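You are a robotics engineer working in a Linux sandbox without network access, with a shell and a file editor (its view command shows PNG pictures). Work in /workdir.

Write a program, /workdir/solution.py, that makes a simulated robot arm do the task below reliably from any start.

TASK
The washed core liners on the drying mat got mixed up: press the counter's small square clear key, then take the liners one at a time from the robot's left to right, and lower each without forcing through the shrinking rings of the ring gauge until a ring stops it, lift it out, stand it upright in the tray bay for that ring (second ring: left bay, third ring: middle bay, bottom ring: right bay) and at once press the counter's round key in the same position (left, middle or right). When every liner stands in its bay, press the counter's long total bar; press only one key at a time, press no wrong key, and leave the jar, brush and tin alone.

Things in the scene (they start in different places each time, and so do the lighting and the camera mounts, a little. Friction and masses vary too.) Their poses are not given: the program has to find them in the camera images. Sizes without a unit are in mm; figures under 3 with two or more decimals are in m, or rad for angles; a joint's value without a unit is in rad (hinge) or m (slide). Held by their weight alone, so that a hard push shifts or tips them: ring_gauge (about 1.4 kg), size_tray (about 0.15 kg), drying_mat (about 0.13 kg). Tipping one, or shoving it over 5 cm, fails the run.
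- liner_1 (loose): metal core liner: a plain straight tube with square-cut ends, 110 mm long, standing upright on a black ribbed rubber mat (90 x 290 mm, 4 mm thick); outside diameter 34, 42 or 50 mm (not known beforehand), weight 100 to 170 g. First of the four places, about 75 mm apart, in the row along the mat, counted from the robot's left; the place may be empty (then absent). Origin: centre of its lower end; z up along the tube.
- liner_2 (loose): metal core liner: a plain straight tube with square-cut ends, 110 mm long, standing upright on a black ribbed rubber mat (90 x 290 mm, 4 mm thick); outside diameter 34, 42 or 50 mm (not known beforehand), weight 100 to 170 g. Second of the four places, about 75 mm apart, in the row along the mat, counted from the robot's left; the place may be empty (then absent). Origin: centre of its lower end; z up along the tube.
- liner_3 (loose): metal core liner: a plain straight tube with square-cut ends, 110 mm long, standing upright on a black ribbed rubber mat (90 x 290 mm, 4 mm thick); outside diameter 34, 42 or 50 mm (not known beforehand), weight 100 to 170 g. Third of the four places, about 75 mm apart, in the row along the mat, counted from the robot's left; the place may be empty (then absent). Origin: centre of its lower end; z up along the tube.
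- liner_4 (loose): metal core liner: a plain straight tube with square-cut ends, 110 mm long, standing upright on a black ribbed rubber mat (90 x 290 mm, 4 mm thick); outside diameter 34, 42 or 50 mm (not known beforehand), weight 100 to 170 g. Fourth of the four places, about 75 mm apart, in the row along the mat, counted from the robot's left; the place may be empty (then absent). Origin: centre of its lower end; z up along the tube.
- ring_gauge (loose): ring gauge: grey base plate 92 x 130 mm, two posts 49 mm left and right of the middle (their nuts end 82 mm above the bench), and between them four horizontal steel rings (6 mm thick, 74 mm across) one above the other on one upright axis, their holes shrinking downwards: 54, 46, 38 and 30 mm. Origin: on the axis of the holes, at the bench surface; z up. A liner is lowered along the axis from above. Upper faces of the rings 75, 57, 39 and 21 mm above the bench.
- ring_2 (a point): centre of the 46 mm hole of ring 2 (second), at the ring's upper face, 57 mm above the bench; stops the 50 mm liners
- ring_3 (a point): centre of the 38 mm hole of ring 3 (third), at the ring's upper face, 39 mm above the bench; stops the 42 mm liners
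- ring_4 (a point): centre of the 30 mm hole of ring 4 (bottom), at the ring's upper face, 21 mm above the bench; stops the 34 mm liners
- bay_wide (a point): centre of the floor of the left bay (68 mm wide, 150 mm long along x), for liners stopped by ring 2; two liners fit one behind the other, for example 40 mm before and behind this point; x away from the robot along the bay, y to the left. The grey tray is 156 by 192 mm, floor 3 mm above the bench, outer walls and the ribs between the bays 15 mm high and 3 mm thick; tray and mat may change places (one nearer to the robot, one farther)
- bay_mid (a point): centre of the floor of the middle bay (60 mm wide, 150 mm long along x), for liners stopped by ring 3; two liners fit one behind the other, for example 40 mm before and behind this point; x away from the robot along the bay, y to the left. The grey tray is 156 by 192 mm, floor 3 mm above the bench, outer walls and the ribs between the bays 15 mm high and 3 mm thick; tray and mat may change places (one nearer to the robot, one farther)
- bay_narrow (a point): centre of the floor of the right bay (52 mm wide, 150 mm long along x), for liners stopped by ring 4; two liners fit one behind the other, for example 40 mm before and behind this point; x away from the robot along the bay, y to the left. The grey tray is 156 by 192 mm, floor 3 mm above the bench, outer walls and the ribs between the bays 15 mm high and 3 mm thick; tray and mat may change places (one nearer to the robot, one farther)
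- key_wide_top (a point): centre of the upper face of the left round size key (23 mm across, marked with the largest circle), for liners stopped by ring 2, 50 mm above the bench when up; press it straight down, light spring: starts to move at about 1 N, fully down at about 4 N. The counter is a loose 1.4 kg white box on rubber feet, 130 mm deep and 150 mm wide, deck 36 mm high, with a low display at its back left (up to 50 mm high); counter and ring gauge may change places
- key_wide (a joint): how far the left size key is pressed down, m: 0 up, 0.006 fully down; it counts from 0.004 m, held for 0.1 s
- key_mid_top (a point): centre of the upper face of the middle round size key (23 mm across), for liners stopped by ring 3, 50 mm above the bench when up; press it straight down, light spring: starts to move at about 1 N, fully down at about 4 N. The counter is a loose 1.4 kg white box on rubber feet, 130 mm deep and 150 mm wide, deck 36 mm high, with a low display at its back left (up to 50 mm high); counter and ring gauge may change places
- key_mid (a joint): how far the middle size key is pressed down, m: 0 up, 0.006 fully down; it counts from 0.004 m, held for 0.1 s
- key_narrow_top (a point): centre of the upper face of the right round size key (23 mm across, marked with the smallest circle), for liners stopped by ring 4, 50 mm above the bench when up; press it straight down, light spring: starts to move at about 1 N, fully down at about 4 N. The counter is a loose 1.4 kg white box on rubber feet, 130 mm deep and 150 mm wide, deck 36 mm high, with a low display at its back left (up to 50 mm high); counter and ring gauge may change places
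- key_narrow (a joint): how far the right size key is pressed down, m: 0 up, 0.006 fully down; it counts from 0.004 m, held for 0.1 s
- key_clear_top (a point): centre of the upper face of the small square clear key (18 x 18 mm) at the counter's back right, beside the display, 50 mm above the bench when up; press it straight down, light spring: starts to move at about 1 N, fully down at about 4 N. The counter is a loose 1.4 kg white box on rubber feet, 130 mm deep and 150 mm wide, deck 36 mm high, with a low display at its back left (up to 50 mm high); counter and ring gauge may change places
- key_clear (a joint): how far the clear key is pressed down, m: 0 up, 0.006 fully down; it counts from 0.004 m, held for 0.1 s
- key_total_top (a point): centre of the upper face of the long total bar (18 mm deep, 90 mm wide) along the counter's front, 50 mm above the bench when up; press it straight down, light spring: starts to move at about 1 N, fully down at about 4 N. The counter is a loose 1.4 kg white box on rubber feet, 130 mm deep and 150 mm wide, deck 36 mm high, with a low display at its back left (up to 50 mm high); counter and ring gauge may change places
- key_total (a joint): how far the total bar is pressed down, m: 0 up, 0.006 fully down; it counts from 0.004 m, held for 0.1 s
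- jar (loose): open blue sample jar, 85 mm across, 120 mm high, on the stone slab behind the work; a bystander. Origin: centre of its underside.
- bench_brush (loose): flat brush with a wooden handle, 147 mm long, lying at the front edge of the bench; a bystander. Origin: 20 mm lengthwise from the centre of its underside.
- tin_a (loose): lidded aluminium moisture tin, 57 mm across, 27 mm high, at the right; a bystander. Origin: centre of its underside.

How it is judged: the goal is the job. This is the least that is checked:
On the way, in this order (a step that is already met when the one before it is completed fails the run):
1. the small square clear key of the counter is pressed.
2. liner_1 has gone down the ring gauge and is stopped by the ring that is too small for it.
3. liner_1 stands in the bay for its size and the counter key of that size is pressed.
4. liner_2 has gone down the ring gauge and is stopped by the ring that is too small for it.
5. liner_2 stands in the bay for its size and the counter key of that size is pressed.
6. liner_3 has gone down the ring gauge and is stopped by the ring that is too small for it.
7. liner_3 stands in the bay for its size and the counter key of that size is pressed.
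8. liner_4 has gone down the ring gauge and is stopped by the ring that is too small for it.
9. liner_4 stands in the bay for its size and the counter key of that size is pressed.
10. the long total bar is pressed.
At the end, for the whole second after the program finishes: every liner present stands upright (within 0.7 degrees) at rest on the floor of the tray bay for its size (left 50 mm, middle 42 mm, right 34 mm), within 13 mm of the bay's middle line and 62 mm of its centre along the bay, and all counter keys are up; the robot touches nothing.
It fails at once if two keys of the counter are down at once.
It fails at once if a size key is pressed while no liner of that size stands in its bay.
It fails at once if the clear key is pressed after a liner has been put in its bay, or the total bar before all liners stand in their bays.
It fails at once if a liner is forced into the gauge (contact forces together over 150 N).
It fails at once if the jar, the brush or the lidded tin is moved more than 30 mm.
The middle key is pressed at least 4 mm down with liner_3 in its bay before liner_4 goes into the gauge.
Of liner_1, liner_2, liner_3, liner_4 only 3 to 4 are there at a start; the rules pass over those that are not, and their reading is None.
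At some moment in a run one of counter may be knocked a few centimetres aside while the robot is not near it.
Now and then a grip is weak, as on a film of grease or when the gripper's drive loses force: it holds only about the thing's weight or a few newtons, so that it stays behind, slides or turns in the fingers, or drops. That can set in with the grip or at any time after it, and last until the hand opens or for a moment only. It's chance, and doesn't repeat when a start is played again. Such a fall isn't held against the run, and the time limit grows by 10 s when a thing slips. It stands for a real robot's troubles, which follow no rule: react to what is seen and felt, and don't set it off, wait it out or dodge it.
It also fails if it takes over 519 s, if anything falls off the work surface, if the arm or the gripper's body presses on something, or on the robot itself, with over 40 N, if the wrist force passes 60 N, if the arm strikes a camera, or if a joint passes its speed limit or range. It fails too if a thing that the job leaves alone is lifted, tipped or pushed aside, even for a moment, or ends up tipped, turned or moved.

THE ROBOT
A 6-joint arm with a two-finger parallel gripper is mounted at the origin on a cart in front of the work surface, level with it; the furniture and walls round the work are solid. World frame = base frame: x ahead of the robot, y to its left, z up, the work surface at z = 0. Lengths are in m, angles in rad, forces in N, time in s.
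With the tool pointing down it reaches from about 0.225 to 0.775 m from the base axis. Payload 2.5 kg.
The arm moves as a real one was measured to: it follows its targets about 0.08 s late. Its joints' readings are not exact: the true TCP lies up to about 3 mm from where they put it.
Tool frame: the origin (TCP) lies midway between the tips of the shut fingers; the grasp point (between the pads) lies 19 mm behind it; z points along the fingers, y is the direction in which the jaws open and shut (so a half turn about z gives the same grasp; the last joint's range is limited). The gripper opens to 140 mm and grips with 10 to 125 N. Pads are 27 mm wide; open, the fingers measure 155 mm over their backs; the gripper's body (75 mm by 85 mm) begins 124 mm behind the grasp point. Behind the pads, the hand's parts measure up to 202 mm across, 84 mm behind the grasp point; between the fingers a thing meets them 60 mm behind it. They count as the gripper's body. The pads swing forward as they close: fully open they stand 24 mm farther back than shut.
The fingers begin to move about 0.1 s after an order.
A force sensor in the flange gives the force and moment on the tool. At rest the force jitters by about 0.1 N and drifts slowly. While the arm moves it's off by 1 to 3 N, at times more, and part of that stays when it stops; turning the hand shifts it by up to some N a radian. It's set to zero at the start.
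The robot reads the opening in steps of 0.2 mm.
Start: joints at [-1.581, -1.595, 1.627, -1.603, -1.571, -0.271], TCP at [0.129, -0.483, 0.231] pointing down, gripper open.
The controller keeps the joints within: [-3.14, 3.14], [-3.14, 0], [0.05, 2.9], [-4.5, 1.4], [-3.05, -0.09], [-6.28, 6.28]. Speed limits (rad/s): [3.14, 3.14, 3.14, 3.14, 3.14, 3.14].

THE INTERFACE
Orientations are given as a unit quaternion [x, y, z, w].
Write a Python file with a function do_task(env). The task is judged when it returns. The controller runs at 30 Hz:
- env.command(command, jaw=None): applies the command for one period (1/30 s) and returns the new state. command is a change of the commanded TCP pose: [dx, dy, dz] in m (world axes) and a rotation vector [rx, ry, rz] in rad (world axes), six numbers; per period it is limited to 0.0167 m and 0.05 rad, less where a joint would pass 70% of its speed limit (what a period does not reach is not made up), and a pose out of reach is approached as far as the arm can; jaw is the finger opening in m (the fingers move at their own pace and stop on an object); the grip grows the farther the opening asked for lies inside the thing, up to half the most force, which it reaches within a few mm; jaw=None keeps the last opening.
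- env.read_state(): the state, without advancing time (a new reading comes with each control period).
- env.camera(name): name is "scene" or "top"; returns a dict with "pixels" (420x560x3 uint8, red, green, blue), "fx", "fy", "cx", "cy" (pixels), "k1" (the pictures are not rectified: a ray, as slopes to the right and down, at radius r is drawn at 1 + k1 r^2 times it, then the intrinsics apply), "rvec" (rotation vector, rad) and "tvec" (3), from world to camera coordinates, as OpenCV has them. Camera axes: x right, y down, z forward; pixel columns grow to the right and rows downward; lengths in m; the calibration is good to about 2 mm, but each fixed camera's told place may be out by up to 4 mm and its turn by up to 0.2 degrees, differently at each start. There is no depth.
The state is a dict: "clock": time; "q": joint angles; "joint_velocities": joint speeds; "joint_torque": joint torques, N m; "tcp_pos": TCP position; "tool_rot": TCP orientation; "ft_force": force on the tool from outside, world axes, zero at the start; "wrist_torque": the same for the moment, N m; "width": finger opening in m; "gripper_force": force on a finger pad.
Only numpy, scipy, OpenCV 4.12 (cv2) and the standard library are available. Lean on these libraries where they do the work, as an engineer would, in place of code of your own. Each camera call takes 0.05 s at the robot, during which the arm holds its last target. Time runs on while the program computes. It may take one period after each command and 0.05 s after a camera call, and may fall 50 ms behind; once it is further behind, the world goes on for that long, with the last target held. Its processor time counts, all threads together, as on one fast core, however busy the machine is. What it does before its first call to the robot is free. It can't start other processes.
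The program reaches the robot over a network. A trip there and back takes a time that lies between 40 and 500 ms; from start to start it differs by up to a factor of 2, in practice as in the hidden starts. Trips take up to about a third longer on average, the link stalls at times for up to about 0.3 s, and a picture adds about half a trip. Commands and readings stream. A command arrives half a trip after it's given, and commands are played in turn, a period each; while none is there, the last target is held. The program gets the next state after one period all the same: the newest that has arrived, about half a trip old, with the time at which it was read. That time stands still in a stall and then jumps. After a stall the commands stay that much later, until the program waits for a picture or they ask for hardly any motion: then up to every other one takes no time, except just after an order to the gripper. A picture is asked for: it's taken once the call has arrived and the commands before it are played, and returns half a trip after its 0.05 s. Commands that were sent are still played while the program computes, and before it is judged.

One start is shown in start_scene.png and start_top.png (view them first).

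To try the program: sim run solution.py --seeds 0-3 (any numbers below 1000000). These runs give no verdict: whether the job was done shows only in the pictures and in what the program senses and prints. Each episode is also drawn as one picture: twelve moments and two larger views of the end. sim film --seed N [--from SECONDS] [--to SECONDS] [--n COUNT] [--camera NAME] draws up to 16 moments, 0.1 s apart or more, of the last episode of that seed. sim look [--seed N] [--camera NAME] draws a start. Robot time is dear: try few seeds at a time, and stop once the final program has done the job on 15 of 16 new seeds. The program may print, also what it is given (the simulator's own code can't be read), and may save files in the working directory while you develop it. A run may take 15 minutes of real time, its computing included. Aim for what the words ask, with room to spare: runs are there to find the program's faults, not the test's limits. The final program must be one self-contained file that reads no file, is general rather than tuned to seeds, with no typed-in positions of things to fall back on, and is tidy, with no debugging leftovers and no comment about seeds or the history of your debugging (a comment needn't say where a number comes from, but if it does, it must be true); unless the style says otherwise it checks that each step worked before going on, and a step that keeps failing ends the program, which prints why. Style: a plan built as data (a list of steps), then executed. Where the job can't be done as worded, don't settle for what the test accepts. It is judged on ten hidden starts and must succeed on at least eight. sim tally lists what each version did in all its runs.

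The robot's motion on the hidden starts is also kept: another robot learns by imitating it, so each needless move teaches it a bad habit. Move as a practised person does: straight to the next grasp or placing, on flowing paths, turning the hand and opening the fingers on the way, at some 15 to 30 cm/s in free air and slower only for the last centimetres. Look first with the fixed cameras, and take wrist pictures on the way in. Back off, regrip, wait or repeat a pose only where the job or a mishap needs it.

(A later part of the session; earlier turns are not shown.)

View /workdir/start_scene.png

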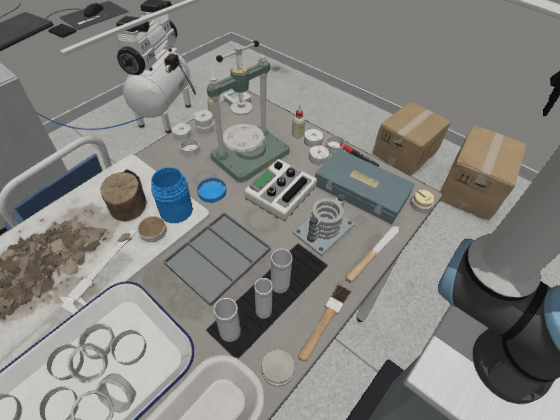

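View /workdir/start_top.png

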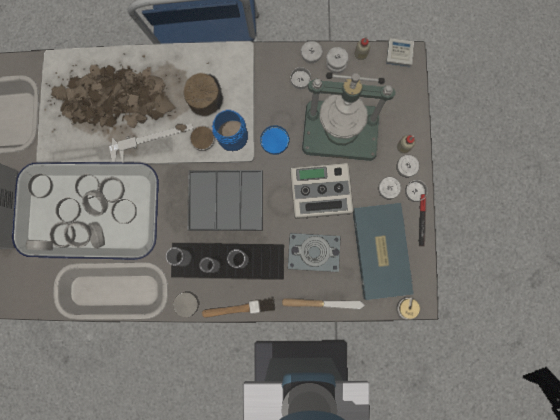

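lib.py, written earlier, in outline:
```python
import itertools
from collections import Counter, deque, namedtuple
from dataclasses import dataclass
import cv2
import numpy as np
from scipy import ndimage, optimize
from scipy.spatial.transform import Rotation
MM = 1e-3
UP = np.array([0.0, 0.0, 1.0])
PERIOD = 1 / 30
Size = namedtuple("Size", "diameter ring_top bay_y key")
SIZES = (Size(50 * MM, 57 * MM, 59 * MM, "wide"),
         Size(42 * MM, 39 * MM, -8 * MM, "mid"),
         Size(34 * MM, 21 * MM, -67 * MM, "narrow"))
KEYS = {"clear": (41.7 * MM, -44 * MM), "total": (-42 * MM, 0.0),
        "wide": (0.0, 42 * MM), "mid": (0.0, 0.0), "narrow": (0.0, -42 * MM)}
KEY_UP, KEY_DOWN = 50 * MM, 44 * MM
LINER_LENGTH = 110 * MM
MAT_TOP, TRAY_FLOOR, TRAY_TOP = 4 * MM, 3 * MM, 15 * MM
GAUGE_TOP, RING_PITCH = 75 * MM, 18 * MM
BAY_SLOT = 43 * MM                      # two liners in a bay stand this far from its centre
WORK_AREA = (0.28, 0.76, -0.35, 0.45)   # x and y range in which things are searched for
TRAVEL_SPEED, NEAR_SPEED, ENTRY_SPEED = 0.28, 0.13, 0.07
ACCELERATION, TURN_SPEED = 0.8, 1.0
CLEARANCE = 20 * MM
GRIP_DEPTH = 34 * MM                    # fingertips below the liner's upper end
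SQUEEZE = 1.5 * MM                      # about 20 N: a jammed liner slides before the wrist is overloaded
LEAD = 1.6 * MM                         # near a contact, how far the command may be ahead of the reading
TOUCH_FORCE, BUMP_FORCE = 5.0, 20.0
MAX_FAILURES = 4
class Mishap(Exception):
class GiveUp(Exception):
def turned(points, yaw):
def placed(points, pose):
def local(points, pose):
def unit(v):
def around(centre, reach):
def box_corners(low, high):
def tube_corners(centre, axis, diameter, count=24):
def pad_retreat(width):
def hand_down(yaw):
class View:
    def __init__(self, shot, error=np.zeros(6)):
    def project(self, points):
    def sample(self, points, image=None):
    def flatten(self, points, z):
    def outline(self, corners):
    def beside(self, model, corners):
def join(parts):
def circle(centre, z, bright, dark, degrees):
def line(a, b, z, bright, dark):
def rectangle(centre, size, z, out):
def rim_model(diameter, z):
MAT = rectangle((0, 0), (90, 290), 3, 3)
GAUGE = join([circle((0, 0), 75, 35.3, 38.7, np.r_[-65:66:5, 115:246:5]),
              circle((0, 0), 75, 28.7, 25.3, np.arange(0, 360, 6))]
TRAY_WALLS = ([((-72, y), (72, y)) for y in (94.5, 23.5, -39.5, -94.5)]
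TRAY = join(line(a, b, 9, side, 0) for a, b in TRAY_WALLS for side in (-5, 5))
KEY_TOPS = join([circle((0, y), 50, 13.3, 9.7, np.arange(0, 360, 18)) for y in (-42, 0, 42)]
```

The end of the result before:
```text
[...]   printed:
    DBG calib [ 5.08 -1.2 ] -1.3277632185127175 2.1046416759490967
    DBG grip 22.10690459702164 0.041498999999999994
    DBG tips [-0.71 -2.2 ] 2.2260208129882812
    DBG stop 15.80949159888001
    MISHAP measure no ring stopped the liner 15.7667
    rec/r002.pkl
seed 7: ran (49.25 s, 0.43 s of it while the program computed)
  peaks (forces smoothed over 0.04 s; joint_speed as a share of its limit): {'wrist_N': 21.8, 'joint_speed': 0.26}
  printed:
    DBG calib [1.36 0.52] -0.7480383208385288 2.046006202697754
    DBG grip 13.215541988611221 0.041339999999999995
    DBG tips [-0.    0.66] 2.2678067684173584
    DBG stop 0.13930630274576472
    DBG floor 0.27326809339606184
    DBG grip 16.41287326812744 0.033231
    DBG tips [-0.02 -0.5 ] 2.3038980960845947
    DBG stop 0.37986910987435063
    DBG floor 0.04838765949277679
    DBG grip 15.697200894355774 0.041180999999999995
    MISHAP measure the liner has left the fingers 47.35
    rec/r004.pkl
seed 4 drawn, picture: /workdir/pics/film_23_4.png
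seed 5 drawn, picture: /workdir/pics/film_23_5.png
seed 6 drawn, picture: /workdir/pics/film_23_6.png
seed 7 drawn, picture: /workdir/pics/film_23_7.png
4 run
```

```bash
cd /workdir; cat > lg.py <<'E'
import pickle,sys,numpy as np
np.set_printoptions(precision=2,suppress=True,linewidth=200)
R=pickle.load(open('rec/r%03d.pkl'%int(sys.argv[1]),'rb')); a,b=float(sys.argv[2]),float(sys.argv[3]); k=int(sys.argv[4])
p=R['log'][0][2]['tcp_pos'].copy()
for i,(c,j,s) in enumerate(R['log']):
    p+=c[:3]
    if a<=s['clock']<=b and i%k==0: print('%.2f'%s['clock'],'%.1f'%(p[2]*1e3),s['tcp_pos']*1e3,s['ft_force'],s['wrist_torque'][:2],'%.1f %.1f %.1f'%(j*1e3,s['width']*1e3,s['gripper_force']))
E
echo seed5; python3 lg.py 3 28.5 31 2; echo seed6; python3 lg.py 2 13.6 16 2; echo seed7; python3 lg.py 4 45.5 48 2;  echo seed4; python3 lg.py 5 28 32 3
cat > hv.py <<'E'
from lib import *
import pickle,sys
def mk(d): v=View.__new__(View); v.__dict__=d; return v
def hovers(ids):
    for r in ids:
        R=pickle.load(open('rec/r%03d.pkl'%r,'rb')); D=R['dbg']
        for i,e in enumerate(D):
            if e[0]=='hover':
                h=dict(e[1]); h['view']=mk(h['view']); h['first']=[mk(f) for f in h['first']]; h['r']=r
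                h['truth']=D[i+1][1] if i+1<len(D) and D[i+1][0]=='truth' else None
                yield h
def crop(h,pts=(),Z=5):
    v=h['view']; x0,y0=v.project(h['pos']).astype(int)-[30,28]
    im=cv2.resize(v.rgb[y0:y0+80,x0:x0+60,::-1],None,fx=Z,fy=Z,interpolation=cv2.INTER_CUBIC); im=np.clip(im*1.3,0,255).astype(np.uint8)
    for P,c in pts:
        for q in v.project(P): cv2.circle(im,tuple(((q-[x0,y0]+.5)*Z).astype(int).tolist()),1,c,-1)
    return im
def sheet(ims,n,f):
    ims=ims+[0*ims[0]]*(-len(ims)%n); cv2.imwrite(f,np.vstack([np.hstack(ims[i:i+n]) for i in range(0,len(ims),n)]))
if __name__=='__main__':
    sheet([crop(h,[(tube_corners(h['pos']+h['hang']+UP*.055,UP,h['D'],12),(0,0,255))]) for h in hovers(range(6))],6,'scene.png')
E
python3 hv.py; sim film --seed 7 --from 45.5 --to 49.2 --n 12
```

View /workdir/scene.png

```text
seed5
28.55 204.4 [561.59  88.5  218.57] [ 0.49  0.3  -1.75] [ 0.02 -0.06] 32.5 33.1 17.1
28.62 194.2 [571.23  72.51 218.59] [-0.74 -0.92 -1.91] [-0.   -0.04] 32.5 33.1 17.1
28.66 184.7 [577.24  62.53 218.58] [ 0.16  0.19 -2.65] [ 0.01 -0.05] 32.5 33.1 17.1
28.74 178.1 [589.3   42.52 218.59] [-1.56 -0.16 -2.36] [-0.   -0.06] 32.5 33.1 17.1
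28.81 174.8 [598.94  26.56 218.58] [-0.68 -0.18 -0.35] [-0.04 -0.08] 32.5 33.1 17.1
28.88 173.8 [609.78   8.65 218.18] [ 0.92 -0.84 -2.39] [-0.02 -0.05] 32.5 33.1 17.1
28.95 173.7 [619.    -6.5  216.22] [ 1.03 -2.17 -1.61] [-0.16 -0.11] 32.5 33.1 17.1
29.02 173.7 [626.75 -19.47 211.25] [ 1.81 -0.8  -0.73] [-0.21 -0.19] 32.5 33.1 17.1
29.75 173.2 [637.9  -38.3  173.51] [ 0.53 -0.64 -1.43] [-0.03 -0.04] 32.5 33.1 17.1
29.82 171.2 [637.88 -38.3  173.48] [ 0.83 -0.49 -1.35] [-0.02 -0.04] 32.5 33.1 17.1
29.88 167.4 [637.91 -38.29 173.51] [ 0.43 -0.27 -1.42] [-0.02 -0.04] 32.5 33.1 17.1
29.95 162.8 [637.91 -38.3  173.51] [ 0.61 -0.72 -1.32] [-0.02 -0.03] 32.5 33.1 17.1
30.02 158.1 [637.9  -38.29 173.51] [ 0.45 -0.59 -1.57] [-0.02 -0.04] 32.5 33.1 17.1
30.09 153.5 [637.91 -38.29 173.51] [ 0.51 -0.24 -1.31] [-0.02 -0.04] 32.5 33.1 17.1
30.17 148.8 [637.92 -38.28 173.46] [ 0.64 -0.68 -1.45] [-0.03 -0.04] 32.5 33.1 17.1
30.23 144.1 [637.97 -38.32 173.02] [ 0.63 -0.01 -0.43] [-0.02 -0.04] 32.5 33.1 17.1
30.29 139.5 [638.01 -38.43 171.24] [ 0.95  0.4  -0.27] [ 0.02 -0.05] 32.5 33.1 17.1
30.33 134.8 [638.09 -38.51 169.29] [ 1.49  0.35 -0.2 ] [ 0.02 -0.1 ] 32.5 33.1 17.1
30.40 130.1 [638.11 -38.65 165.12] [ 0.48  0.49 -1.19] [ 0.01 -0.1 ] 32.5 33.1 17.1
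30.49 125.5 [638.03 -38.72 158.87] [ 1.15 -0.39 -1.22] [ 0.01 -0.08] 32.5 33.1 17.1
30.55 121.1 [638.1  -38.75 155.13] [ 1.5   0.08 -0.51] [ 0.01 -0.1 ] 32.5 33.1 17.1
seed6
13.60 147.3 [467.36 -27.64 173.84] [ 0.57 -0.18 -0.83] [-0.02  0.01] 40.5 41.3 23.3
13.67 142.7 [467.53 -27.34 172.29] [ 0.81 -0.85 -0.43] [-0.03 -0.  ] 40.5 41.3 23.3
13.72 138.6 [467.65 -26.83 169.84] [ 1.36 -0.74 -0.71] [-0.01 -0.02] 40.5 41.3 23.3
13.79 136.1 [467.89 -26.16 165.94] [ 0.64 -1.26 -0.07] [0.   0.02] 40.5 41.3 23.3
13.87 135.4 [467.98 -25.68 160.8 ] [ 1.51 -1.47 -0.56] [-0.01 -0.02] 40.5 41.3 23.3
13.93 135.0 [468.   -25.55 156.12] [ 0.38 -0.62 -1.87] [-0.    0.01] 40.5 41.3 23.3
13.97 134.5 [467.99 -25.54 153.78] [ 0.5  -0.85 -1.92] [-0.01 -0.01] 40.5 41.3 23.3
14.07 134.2 [468.   -25.55 146.2 ] [ 0.04 -0.52 -1.14] [-0.01  0.  ] 40.5 41.3 23.3
14.13 134.1 [467.96 -25.55 142.18] [ 0.04 -0.62 -0.66] [-0.01 -0.  ] 40.5 41.3 23.3
14.19 133.9 [467.9  -25.52 138.75] [ 0.72  0.03 -1.43] [-0.01 -0.  ] 40.5 41.3 23.3
14.26 133.9 [467.89 -25.52 136.3 ] [ 0.66 -0.69 -1.27] [-0.02 -0.02] 40.5 41.3 23.3
14.32 133.8 [467.9  -25.52 135.21] [ 0.57  0.22 -0.94] [ 0.   -0.01] 40.5 41.3 23.3
14.39 133.7 [467.94 -25.53 134.64] [ 0.76 -0.24 -0.84] [-0.01 -0.  ] 40.5 41.3 23.3
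14.43 133.4 [467.95 -25.55 134.39] [ 0.86  0.01 -1.01] [ 0. -0.] 40.5 41.3 23.3
14.49 133.2 [467.96 -25.54 134.15] [ 0.9  -0.37 -0.36] [-0.    0.01] 40.5 41.3 23.3
14.55 132.9 [467.97 -25.53 133.97] [ 0.34 -0.45 -0.77] [-0.  0.] 40.5 41.3 23.3
14.59 132.7 [467.96 -25.54 133.87] [ 0.72 -0.12 -0.6 ] [0.   0.01] 40.5 41.3 23.3
14.59 132.5 [467.96 -25.54 133.87] [ 0.72 -0.12 -0.6 ] [0.   0.01] 40.5 41.3 23.3
14.59 132.4 [467.96 -25.54 133.87] [ 0.72 -0.12 -0.6 ] [0.   0.01] 40.5 41.3 23.3
14.87 132.3 [467.98 -25.54 133.49] [ 0.45 -0.49 -0.32] [0.02 0.03] 40.5 41.3 23.3
14.93 132.1 [467.96 -25.55 133.44] [ 0.41 -0.44 -0.42] [0.01 0.02] 40.5 41.3 23.3
14.98 132.0 [467.96 -25.55 133.42] [ 0.56 -0.51 -0.52] [0.03 0.01] 40.5 41.3 23.3
15.03 131.9 [467.98 -25.53 133.45] [ 0.37 -0.32 -0.31] [0.02 0.02] 40.5 41.3 23.3
15.09 131.9 [467.98 -25.55 133.31] [ 0.7  -0.44 -0.11] [0.01 0.01] 40.5 41.3 23.3
15.15 131.8 [467.97 -25.56 133.12] [ 0.78 -0.17 -0.25] [0.01 0.  ] 40.5 41.3 23.3
15.27 131.7 [468.04 -25.6  132.81] [ 0.29 -0.56  2.  ] [-0.09  0.19] 40.5 41.3 23.3
15.34 131.2 [468.09 -25.68 132.67] [-0.03 -1.22  4.01] [-0.19  0.37] 40.5 41.3 23.3
15.39 129.2 [468.11 -25.73 132.6 ] [-0.14 -1.08  4.82] [-0.22  0.49] 40.5 41.3 23.2
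15.47 125.4 [468.16 -25.79 132.49] [-0.91 -1.38  6.93] [-0.32  0.68] 40.5 41.3 23.2
15.54 121.2 [468.23 -25.87 132.4 ] [-1.09 -1.77  8.28] [-0.38  0.75] 40.5 41.3 23.2
15.61 118.4 [468.26 -25.89 132.34] [-1.35 -1.88  9.1 ] [-0.45  0.88] 40.5 41.3 23.2
15.67 117.4 [468.29 -25.94 132.28] [-1.65 -1.87 10.58] [-0.49  1.  ] 40.5 41.3 23.1
15.73 117.0 [468.4  -26.03 132.14] [-2.19 -2.03 14.15] [-0.67  1.17] 40.5 41.3 23.2
seed7
45.51 80.8 [464.43 143.84 132.93] [ 0.15 -0.78 -1.12] [ 0.15 -0.02] 64.0 63.9 0.0
45.58 80.8 [465.95 156.08 129.98] [-0.7  -2.13  0.01] [ 0.2  -0.03] 40.5 63.9 0.0
45.65 80.8 [467.   164.56 124.63] [ 1.18 -1.34  0.46] [ 0.18 -0.03] 40.5 63.9 0.0
45.73 80.8 [467.45 167.94 115.77] [ 0.05 -0.45 -0.13] [ 0.06 -0.  ] 40.5 63.9 0.0
45.80 80.8 [467.42 168.3  107.3 ] [ 0.05 -1.02  0.26] [-0.01 -0.  ] 40.5 63.9 0.0
45.85 80.8 [467.4  168.29 100.83] [ 0.27 -0.89  0.18] [-0.03  0.  ] 40.5 63.9 0.0
45.92 80.8 [467.32 168.25  92.67] [ 0.68 -0.7  -0.54] [-0.02  0.  ] 40.5 63.9 0.0
45.99 80.8 [467.17 168.22  85.53] [ 0.03 -0.    0.38] [-0.02 -0.  ] 40.5 63.9 0.0
46.06 80.8 [467.13 168.21  82.11] [ 0.53 -0.69 -0.47] [-0.02 -0.01] 40.5 63.9 0.0
46.12 80.8 [467.2  168.22  80.89] [ 0.17 -0.61 -0.28] [-0.01  0.01] 40.5 63.9 0.0
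46.19 80.8 [467.28 168.22  80.67] [ 0.19 -0.5   0.21] [-0.02  0.  ] 40.5 61.7 0.0
46.27 80.8 [467.35 168.23  80.71] [-0.17 -0.75 -0.04] [ 0.   -0.37] 40.5 43.7 1.2
46.34 80.9 [467.39 168.23  80.8 ] [-0.2  -0.91  1.78] [-0.03  0.22] 40.5 41.2 17.5
46.41 82.0 [467.38 168.24  80.8 ] [-0.39 -0.78  1.46] [-0.03  0.19] 40.5 41.2 17.5
46.46 85.7 [467.42 168.24  80.82] [ 1.98 -0.52 -0.01] [ 0.01 -0.45] 40.5 41.2 17.2
46.52 92.2 [467.46 168.24  80.83] [ 0.23 -0.97  0.75] [-0.01 -0.04] 40.5 41.2 17.3
46.60 100.6 [467.43 168.23  80.79] [ 0.75 -0.86 -0.54] [-0.   -0.16] 40.5 41.5 7.8
46.67 110.3 [467.43 168.22  80.78] [ 0.39 -0.71 -0.48] [ 0.   -0.16] 40.5 41.7 6.8
46.70 122.3 [467.42 168.23  80.76] [ 0.66 -0.72 -0.23] [-0.   -0.16] 40.5 41.7 6.7
46.77 137.7 [467.43 168.23  80.77] [ 0.3  -0.62 -0.39] [-0.   -0.15] 40.5 41.7 6.7
46.80 155.3 [467.43 168.24  80.77] [ 0.37 -0.63 -0.4 ] [ 0.   -0.15] 40.5 41.7 6.7
46.85 173.8 [467.42 168.23  80.78] [ 0.43 -0.54 -0.41] [ 0.   -0.18] 40.5 41.7 6.7
46.92 192.0 [467.33 168.21  81.03] [ 0.56 -0.56 -1.61] [-0.  -0.2] 40.5 41.7 6.7
47.04 208.8 [467.41 168.22  84.81] [-0.57 -0.6   0.08] [-0.02 -0.01] 40.5 41.7 6.1
47.10 222.0 [467.23 168.22  86.64] [ 0.37 -0.61 -2.46] [ 0.01 -0.18] 40.5 41.7 5.9
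47.17 230.0 [467.14 168.19  92.19] [-0.35 -0.61 -1.23] [-0.01 -0.16] 40.5 41.7 5.2
47.23 233.2 [467.22 168.2   99.22] [-0.22 -0.4  -1.1 ] [-0.01 -0.08] 40.5 41.7 4.3
47.32 233.8 [467.29 168.08 112.85] [ 0.12 -0.43  1.26] [-0.   -0.03] 40.5 40.9 5.8
seed4
28.08 199.6 [533.06  74.25 219.33] [-0.97  2.31 -1.19] [0.03 0.02] 32.5 33.4 12.1
28.16 184.9 [522.59  56.05 219.34] [-1.03  1.87 -2.27] [0.06 0.06] 32.5 33.2 13.2
28.28 176.5 [505.3   25.95 218.91] [-0.4  -0.03 -0.18] [-0.02  0.02] 32.5 33.1 16.1
28.38 174.4 [493.23   4.74 214.91] [-0.26 -0.14  0.43] [-0.15  0.1 ] 32.5 33.1 16.1
28.45 174.3 [487.27  -5.71 208.13] [ 0.24  1.5  -0.36] [-0.17  0.12] 32.5 33.1 16.1
29.07 173.9 [479.81 -17.85 174.25] [-0.21  1.15 -1.24] [0.05 0.01] 32.5 33.1 16.1
29.20 170.1 [479.82 -17.85 174.25] [-0.22  1.21 -1.1 ] [0.05 0.01] 32.5 33.1 16.1
29.29 163.4 [479.83 -17.85 174.26] [-0.1   1.32 -1.01] [0.04 0.02] 32.5 33.1 16.1
29.35 156.4 [479.82 -17.84 174.26] [-0.48  1.37 -1.17] [0.05 0.01] 32.5 33.1 16.1
29.50 149.4 [479.92 -17.89 173.07] [-0.43  0.94 -0.9 ] [0.02 0.02] 32.5 33.1 16.1
29.58 142.4 [479.95 -17.93 169.52] [-0.95  0.75 -0.85] [0.03 0.01] 32.5 33.1 16.1
29.70 135.4 [479.87 -17.95 162.18] [ 0.67  1.25 -0.67] [0.03 0.  ] 32.5 33.1 16.1
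29.78 128.4 [479.87 -17.94 156.48] [ 0.87  0.52 -0.24] [0.04 0.  ] 32.5 33.1 16.1
29.88 121.7 [479.72 -17.91 151.65] [0.53 0.03 0.21] [0.02 0.01] 32.5 33.1 16.1
29.98 117.9 [479.93 -17.97 145.42] [ 0.46  0.39 -0.67] [ 0.03 -0.01] 32.5 33.1 16.1
30.10 117.3 [479.85 -17.94 137.22] [-0.66  1.26 -0.62] [0.05 0.01] 32.5 33.1 16.1
30.20 116.6 [479.85 -17.96 130.23] [-0.11  1.49 -1.57] [ 0.07 -0.  ] 32.5 33.1 16.1
30.30 116.2 [479.8  -17.93 123.37] [-0.09  1.73 -1.43] [0.04 0.  ] 32.5 33.1 16.1
30.40 116.0 [479.75 -17.91 118.67] [-0.12  1.28 -2.38] [ 0.03 -0.  ] 32.5 33.1 16.1
30.50 115.9 [479.76 -17.93 117.13] [-0.16  1.48 -1.55] [0.05 0.01] 32.5 33.1 16.1
30.60 115.6 [479.8  -17.94 116.51] [ 0.    1.69 -1.03] [0.07 0.01] 32.5 33.1 16.1
30.71 115.2 [479.82 -17.95 116.14] [-0.06  1.38 -1.22] [0.06 0.01] 32.5 33.1 16.1
30.75 114.8 [479.83 -17.94 115.99] [ 0.06  1.76 -1.04] [ 0.06 -0.  ] 32.5 33.1 16.1
30.90 114.6 [479.84 -17.95 115.74] [-0.08  1.82 -1.1 ] [0.06 0.01] 32.5 33.1 16.1
31.00 114.3 [479.83 -17.95 115.43] [-0.69  1.42 -1.48] [0.06 0.02] 32.5 33.1 16.1
31.08 114.0 [479.83 -17.93 115.1 ] [-0.28  1.59 -1.82] [0.04 0.01] 32.5 33.1 16.1
31.19 113.7 [479.83 -17.94 114.77] [ 0.17  1.19 -1.57] [0.04 0.01] 32.5 33.1 16.1
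31.30 112.4 [479.83 -17.94 114.44] [-0.06  1.37 -1.51] [0.04 0.  ] 32.5 33.1 16.1
31.40 107.4 [479.82 -17.92 114.17] [-0.24  1.01 -1.63] [0.04 0.01] 32.5 33.1 16.1
31.50 101.6 [479.83 -17.93 113.86] [-0.18  0.99 -1.19] [0.03 0.01] 32.5 33.1 16.1
31.60 99.4 [479.84 -17.93 113.55] [-0.13  1.06 -1.08] [0.03 0.02] 32.5 33.1 16.1
31.70 98.8 [479.96 -17.99 111.91] [-0.38  0.84 -0.4 ] [ 0.02 -0.  ] 32.5 33.1 16.1
31.78 98.3 [479.95 -17.96 107.87] [-0.4   1.26 -1.11] [ 0.03 -0.01] 32.5 33.1 16.1
31.85 98.0 [479.83 -17.94 103.84] [ 0.64  0.75 -1.03] [ 0.04 -0.  ] 32.5 33.1 16.1
31.98 100.9 [480.36 -18.15 100.66] [-6.57  2.78 26.22] [0.6  2.67] 32.5 33.1 18.5
picture: /workdir/pics/part_0_7.png
```

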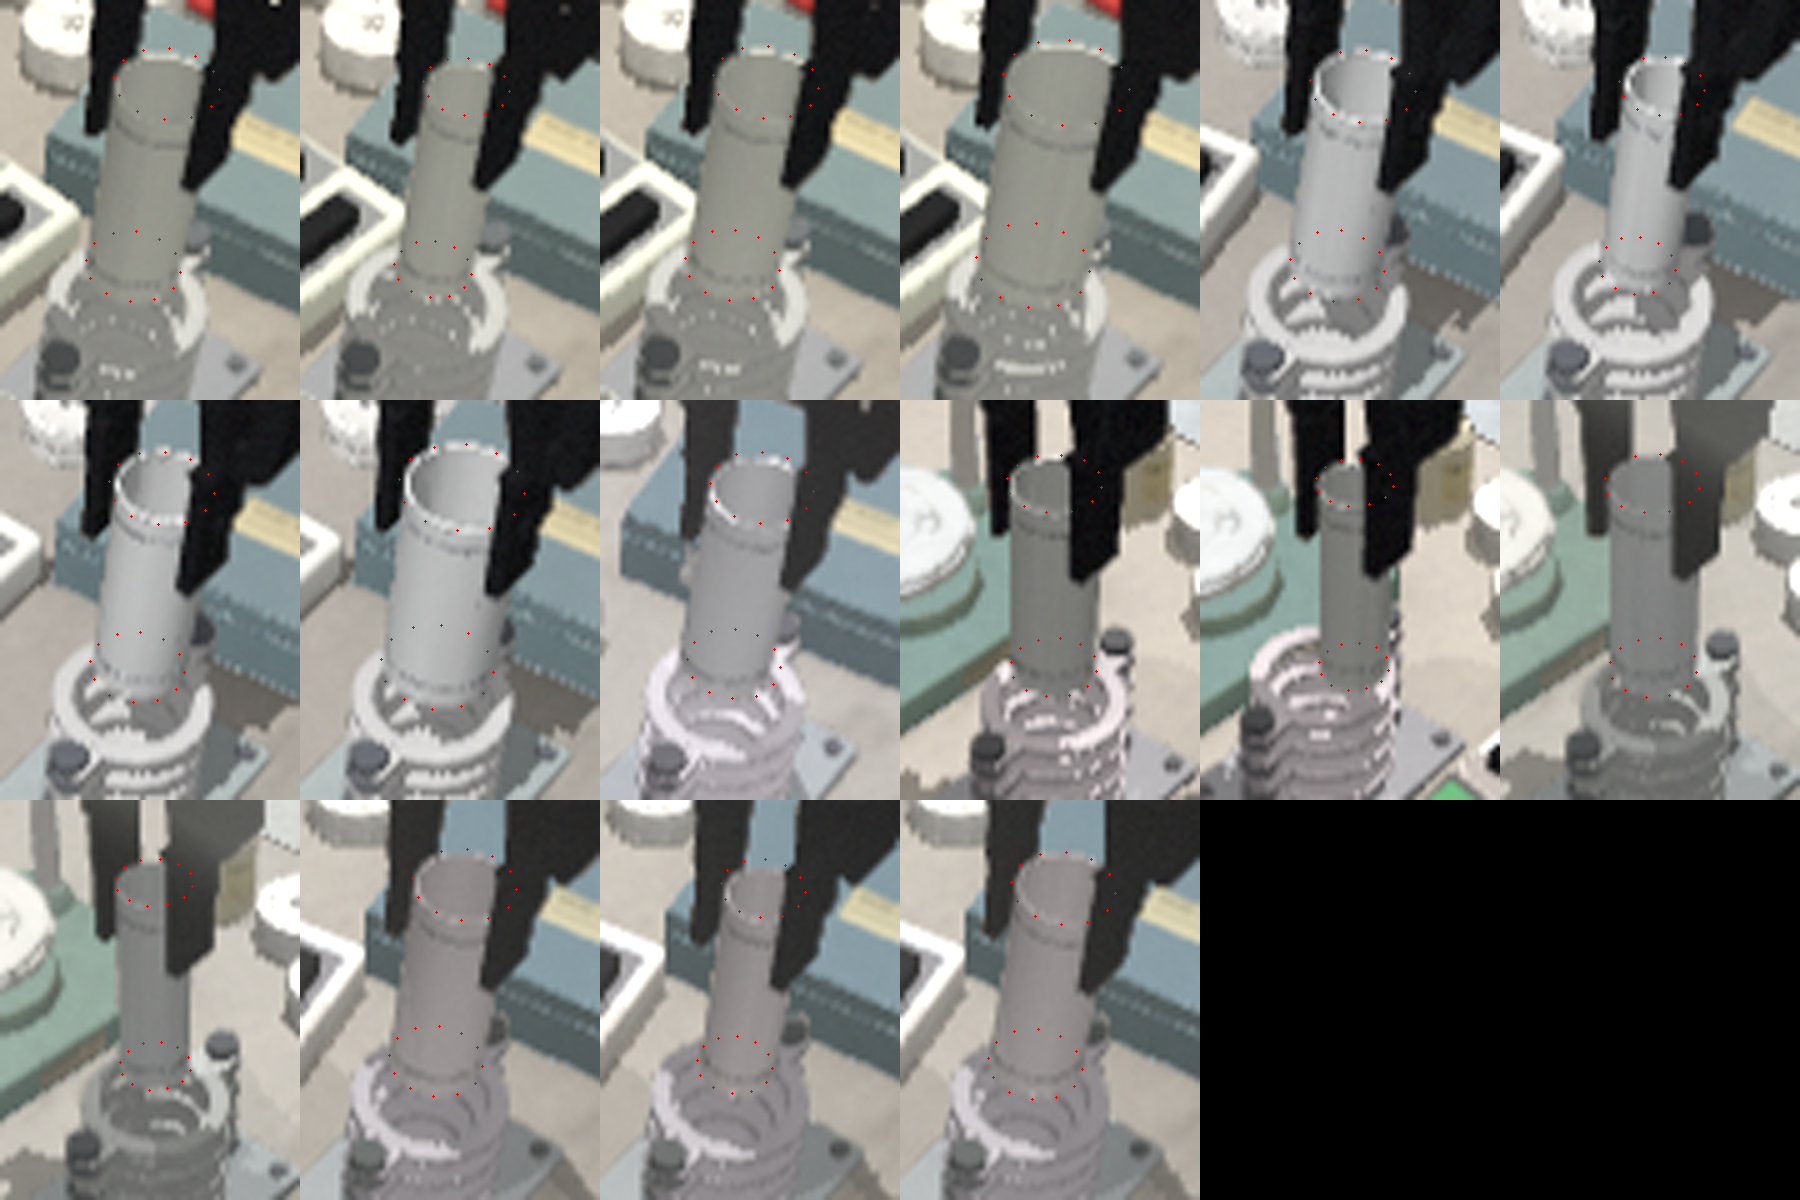

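View /workdir/pics/part_0_7.png

```bash
cd /workdir; cat > t4.py <<'E'
from hv import *
np.set_printoptions(precision=1,suppress=True,linewidth=200)
H=list(hovers(range(6)))
# unwrap of the side facing the camera, averaged, to find the grooves
prof=[]
for h in H:
    v=h['view']; foot=h['pos']+h['hang']; az=np.arctan2(*(v.eye-foot)[1::-1])
    A,Z=np.meshgrid(az+np.radians(np.arange(-50,15,5)),np.arange(-6,118,1)*MM)
    prof.append(v.sample(foot+np.stack([h['D']/2*np.cos(A),h['D']/2*np.sin(A),Z],-1)).mean(1))
for h,p in zip(H,prof):
    q=p-ndimage.median_filter(p,15); print(h['r'],np.argmin(q[8:25])+2,np.argmin(q[95:112])+89,np.argmax(q[108:])+102,'%.0f %.0f %.0f'%(q[8:25].min(),q[95:112].min(),q[108:].max()))
# gauge seen from the scene camera at plate level
ims=[]
for z in (.006,.008,.010,.082):
  ims.append(np.mean([h['first'][0 if z<.05 else 1].sample(placed(level_grid((-.07,.07,-.08,.08),z,.0004),h['gauge']),h['first'][0 if z<.05 else 1].rgb) for h in H],0)[::-1,::-1,::-1])
for z in (.006,.008,.010,.082):
  ims.append(np.mean([h['view'].sample(placed(level_grid((-.07,.07,-.08,.08),z,.0004),h['gauge']),h['view'].rgb) for h in H],0)[::-1,::-1,::-1])
sheet([np.clip(i*1.4,0,255).astype(np.uint8) for i in ims],4,'top.png')
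E
python3 t4.py
```

View /workdir/top.png

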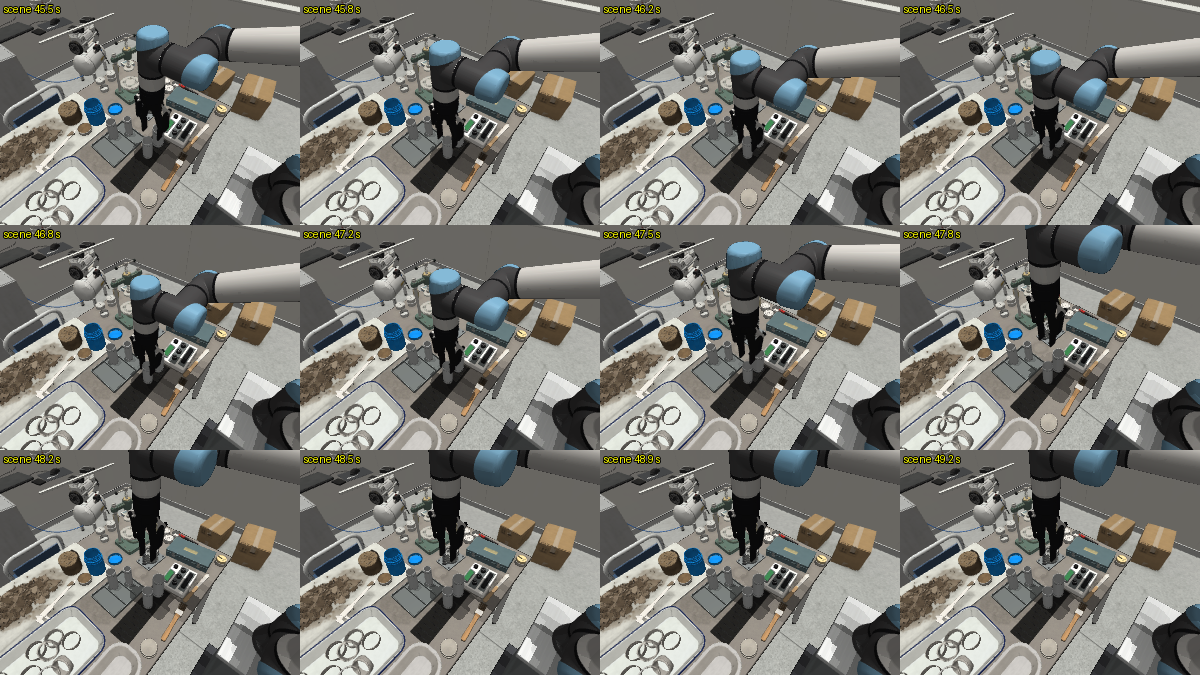

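```text
0 10 96 109 -8 -12 1
0 12 98 111 -9 -9 1
0 12 98 111 -7 -9 2
0 12 98 111 -6 -10 3
1 14 99 112 -7 -13 16
1 14 101 111 -8 -8 6
1 16 101 113 -9 -16 15
1 15 100 112 -10 -11 16
2 9 96 108 -7 -8 22
3 13 98 110 -7 -10 15
3 13 97 110 -4 -10 15
4 14 99 111 -4 -8 5
4 12 97 109 -6 -8 5
5 11 98 111 -9 -10 10
5 11 96 110 -7 -8 6
5 14 100 112 -9 -7 6
```

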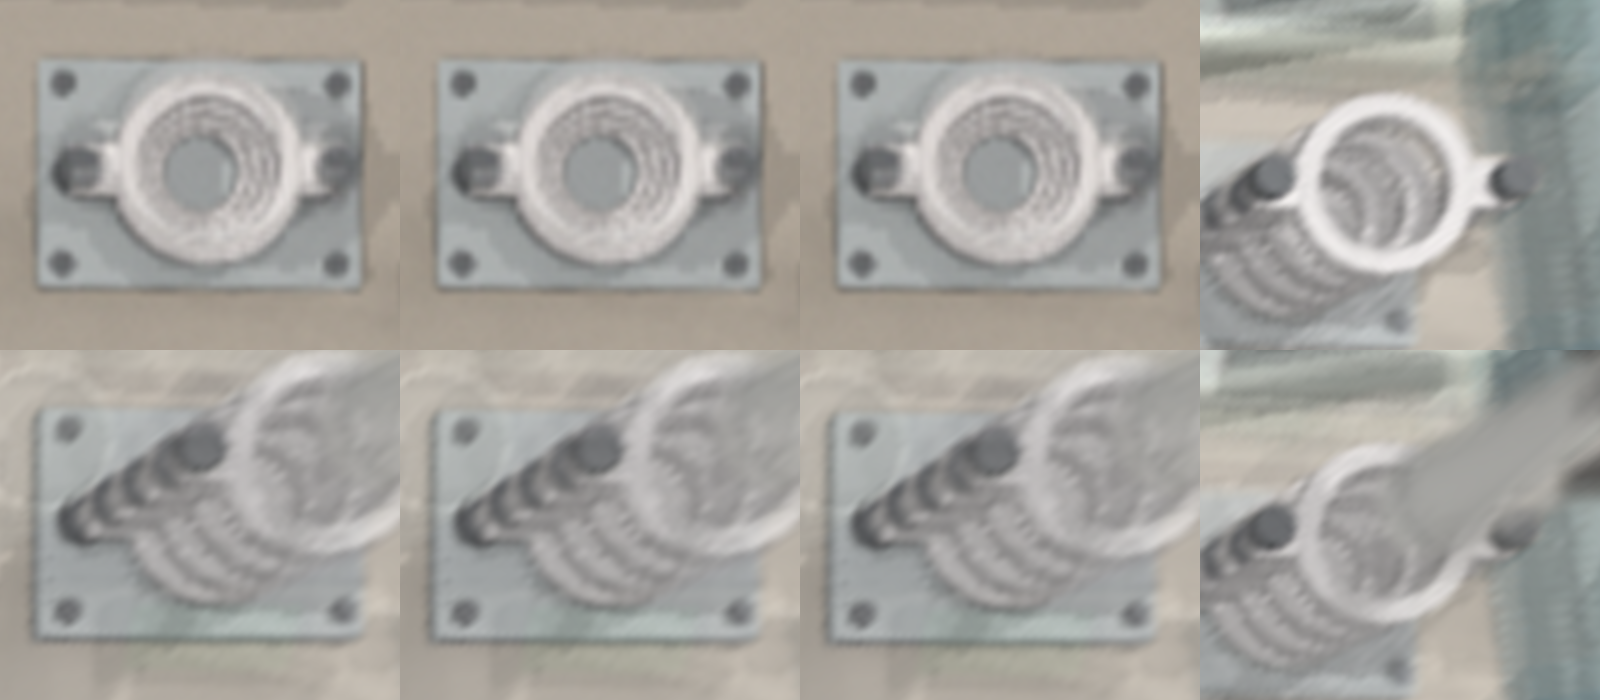

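```bash
cd /workdir; cat > t5.py <<'E'
from hv import *
np.set_printoptions(precision=1,suppress=True,linewidth=200)
H=list(hovers(range(6)))
DZ=[.29,.23,.07,-.03,1.06,.87,.73,.49,1.0,-.2,-.2,-.14,-.38,.97,-2.4,.7]
def models(view,tcp,rot,width,foot,D):
    near=min(finger_corners(tcp,rot,width,0.12),key=lambda c:np.linalg.norm(c.mean(0)-view.eye))
    az=np.arctan2(*(view.eye-foot)[1::-1]); a=az+np.radians(np.arange(-66,67,4))
    ring=foot+np.c_[np.cos(a),np.sin(a),0*a]*D/2
    grooves=join(np.stack([ring+UP*(z+s)*MM,ring+UP*z*MM]) for z in (12,98) for s in (-4,4))
    rim=rim_model(D,LINER_LENGTH)+foot
    facing=(rim[0]-foot)[:,:2]@unit((view.eye-foot)[:2])>D/4
    inner=np.arange(rim.shape[1])<rim.shape[1]//2
    rim=rim[:,facing]
    o=view.outline(tube_corners(foot+UP*.055,UP,D))
    o=o[:,o[0,:,2]>foot[2]+.003]
    return [view.beside(m,near) for m in (grooves,rim,o)]
BOLTS=join([circle((x,y),10,7,3,np.arange(0,360,30)) for x,y in ((36,55),(-36,55),(-36,-55))]+[circle((0,y),80,10.5,6,np.arange(0,360,15)) for y in (-49,49)])
GB=join([GAUGE,BOLTS,BOLTS])
ims=[]
for h,dz in zip(H,DZ):
    v=h['view']; foot=h['pos']+h['hang']+UP*dz*MM
    g,r,o=models(v,h['pos'],h['rot'],h['width'],foot,h['D'])
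    def sc(u): return 2*contrast(v,g+u)+.5*contrast(v,r+u)+colour_step(v,o+u)
    S=level_grid(around((0,0),.005),0,.001).reshape(-1,3)
    u,s=climb(lambda u:sc(np.r_[u,0]),max(S,key=sc)[:2],np.full(2,MM))
    U=np.r_[u,0]
    far=max((sc(np.array([0,y,z])*MM),y,z) for z in range(-34,20) if abs(z)>6 for y in (-4,-2,0,2,4))
    tube=tube_corners(foot+UP*.055,UP,h['D']+.002)
    M=local(v.beside(placed(GB,h['gauge']),tube),h['gauge'])
    p,gs=refine([v],M,h['gauge']); q,qs=locate(v,M,around(h['gauge'],.05),yaw_range(h['gauge'][2],8),3); p0,_=refine([h['first'][1]],M,h['gauge'])
    print(h['r'],'fit',u*1e3,'%.2f (%.2f %.2f %.2f)'%(s,contrast(v,g+U),contrast(v,r+U),colour_step(v,o+U)),'far',np.array(far),'truth',None if h['truth'] is None else h['truth']*1e3,'| gauge',(p-h['gauge'])[:2]*1e3,(p-p0)[:2]*1e3,'%.2f'%gs,(q-h['gauge'])[:2]*1e3,'%.2f'%qs)
E
python3 t5.py
```

```text
0 fit [-0.8  2.1] 2.63 (0.53 0.16 1.49) far [ 1.7 -4.  -7. ] truth [-0.4  0. ] | gauge [-0.6  1.3] [0.  0.1] 0.85 [-0.6  1.3] 0.85
0 fit [-0.9  0.4] 2.55 (0.45 0.20 1.56) far [  1.6  -2.  -21. ] truth [-0.8  0.4] | gauge [-0.8  1.7] [-0.3  0.2] 0.85 [-0.9  1.9] 0.85
0 fit [-0.7  0.1] 2.56 (0.42 0.20 1.62) far [  1.8   0.  -17. ] truth [-0.2  0.2] | gauge [-0.8  1.2] [-0.2  0.1] 0.82 [-0.8  1.2] 0.82
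0 fit [-0.6 -0.2] 2.60 (0.44 0.23 1.60) far [  1.4   0.  -17. ] truth [-0.   0.1] | gauge [-0.3  0.4] [-0.  -0.5] 0.97 [-0.3  0.4] 0.97
1 fit [ 0.1 -0.2] 3.04 (0.52 1.02 1.48) far [ 1.7 -2.  16. ] truth [0.3 0.9] | gauge [-0.2  0.3] [ 0.2 -0.1] 1.55 [-0.2  0.3] 1.55
1 fit [-1.2 -1.4] 3.01 (0.54 0.65 1.62) far [ 1.6 -4.  15. ] truth [-1.2 -0.3] | gauge [-0.1  0.2] [ 0.4 -0.2] 1.51 [-0.1  0.2] 1.51
1 fit [-0.7 -2. ] 3.25 (0.60 0.98 1.56) far [  1.6  -2.  -16. ] truth [-0.9 -1.1] | gauge [-0.3  0.1] [ 0.1 -0.4] 1.56 [-0.3  0.1] 1.56
1 fit [-0.7 -1.5] 3.27 (0.61 0.87 1.62) far [ 1.6 -4.  15. ] truth [-1.  -0.4] | gauge [-0.4 -0. ] [-0.2 -0.3] 1.56 [-0.4 -0. ] 1.56
2 fit [1.2 3.2] 2.36 (0.44 0.66 1.16) far [ 1.7 -2.  -7. ] truth None | gauge [-0.7  1. ] [-0.2  0.1] 1.32 [-0.7  1. ] 1.32
3 fit [-0.5 -0.3] 3.02 (0.41 0.65 1.87) far [ 2.  0. -8.] truth None | gauge [-0.5  1.4] [0.3 0.2] 1.44 [-0.5  1.4] 1.44
3 fit [-0.6  0.4] 2.69 (0.38 0.73 1.56) far [  1.9  -2.  -29. ] truth None | gauge [ 9.1 -4. ] [ 9.9 -5.3] 0.23 [22.7 -3.7] 1.16
4 fit [ 0.  -1.2] 2.50 (0.40 0.27 1.56) far [  1.5  -2.  -18. ] truth None | gauge [-1.2  1.6] [0.1 0.1] 1.29 [-1.2  1.6] 1.29
4 fit [0.3 0.3] 2.60 (0.44 0.31 1.55) far [  1.5   0.  -20. ] truth None | gauge [-1.   1.5] [0.3 0. ] 1.26 [-1.   1.5] 1.26
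5 fit [-0.6  1.3] 2.67 (0.49 0.58 1.41) far [ 1.6 -4.  -7. ] truth None | gauge [-0.3  0.5] [ 0.2 -0.4] 1.11 [-0.3  0.5] 1.11
5 fit [-1.4 -0.7] 2.71 (0.51 0.61 1.38) far [ 1.4 -2.   7. ] truth None | gauge [-0.5  0.7] [ 0.2 -0.3] 1.02 [-0.5  0.7] 1.02
5 fit [-0.1 -1. ] 2.52 (0.47 0.49 1.34) far [  1.2  -2.  -18. ] truth None | gauge [-0.5  0.8] [ 0.  -0.1] 1.07 [-0.5  0.8] 1.07
```

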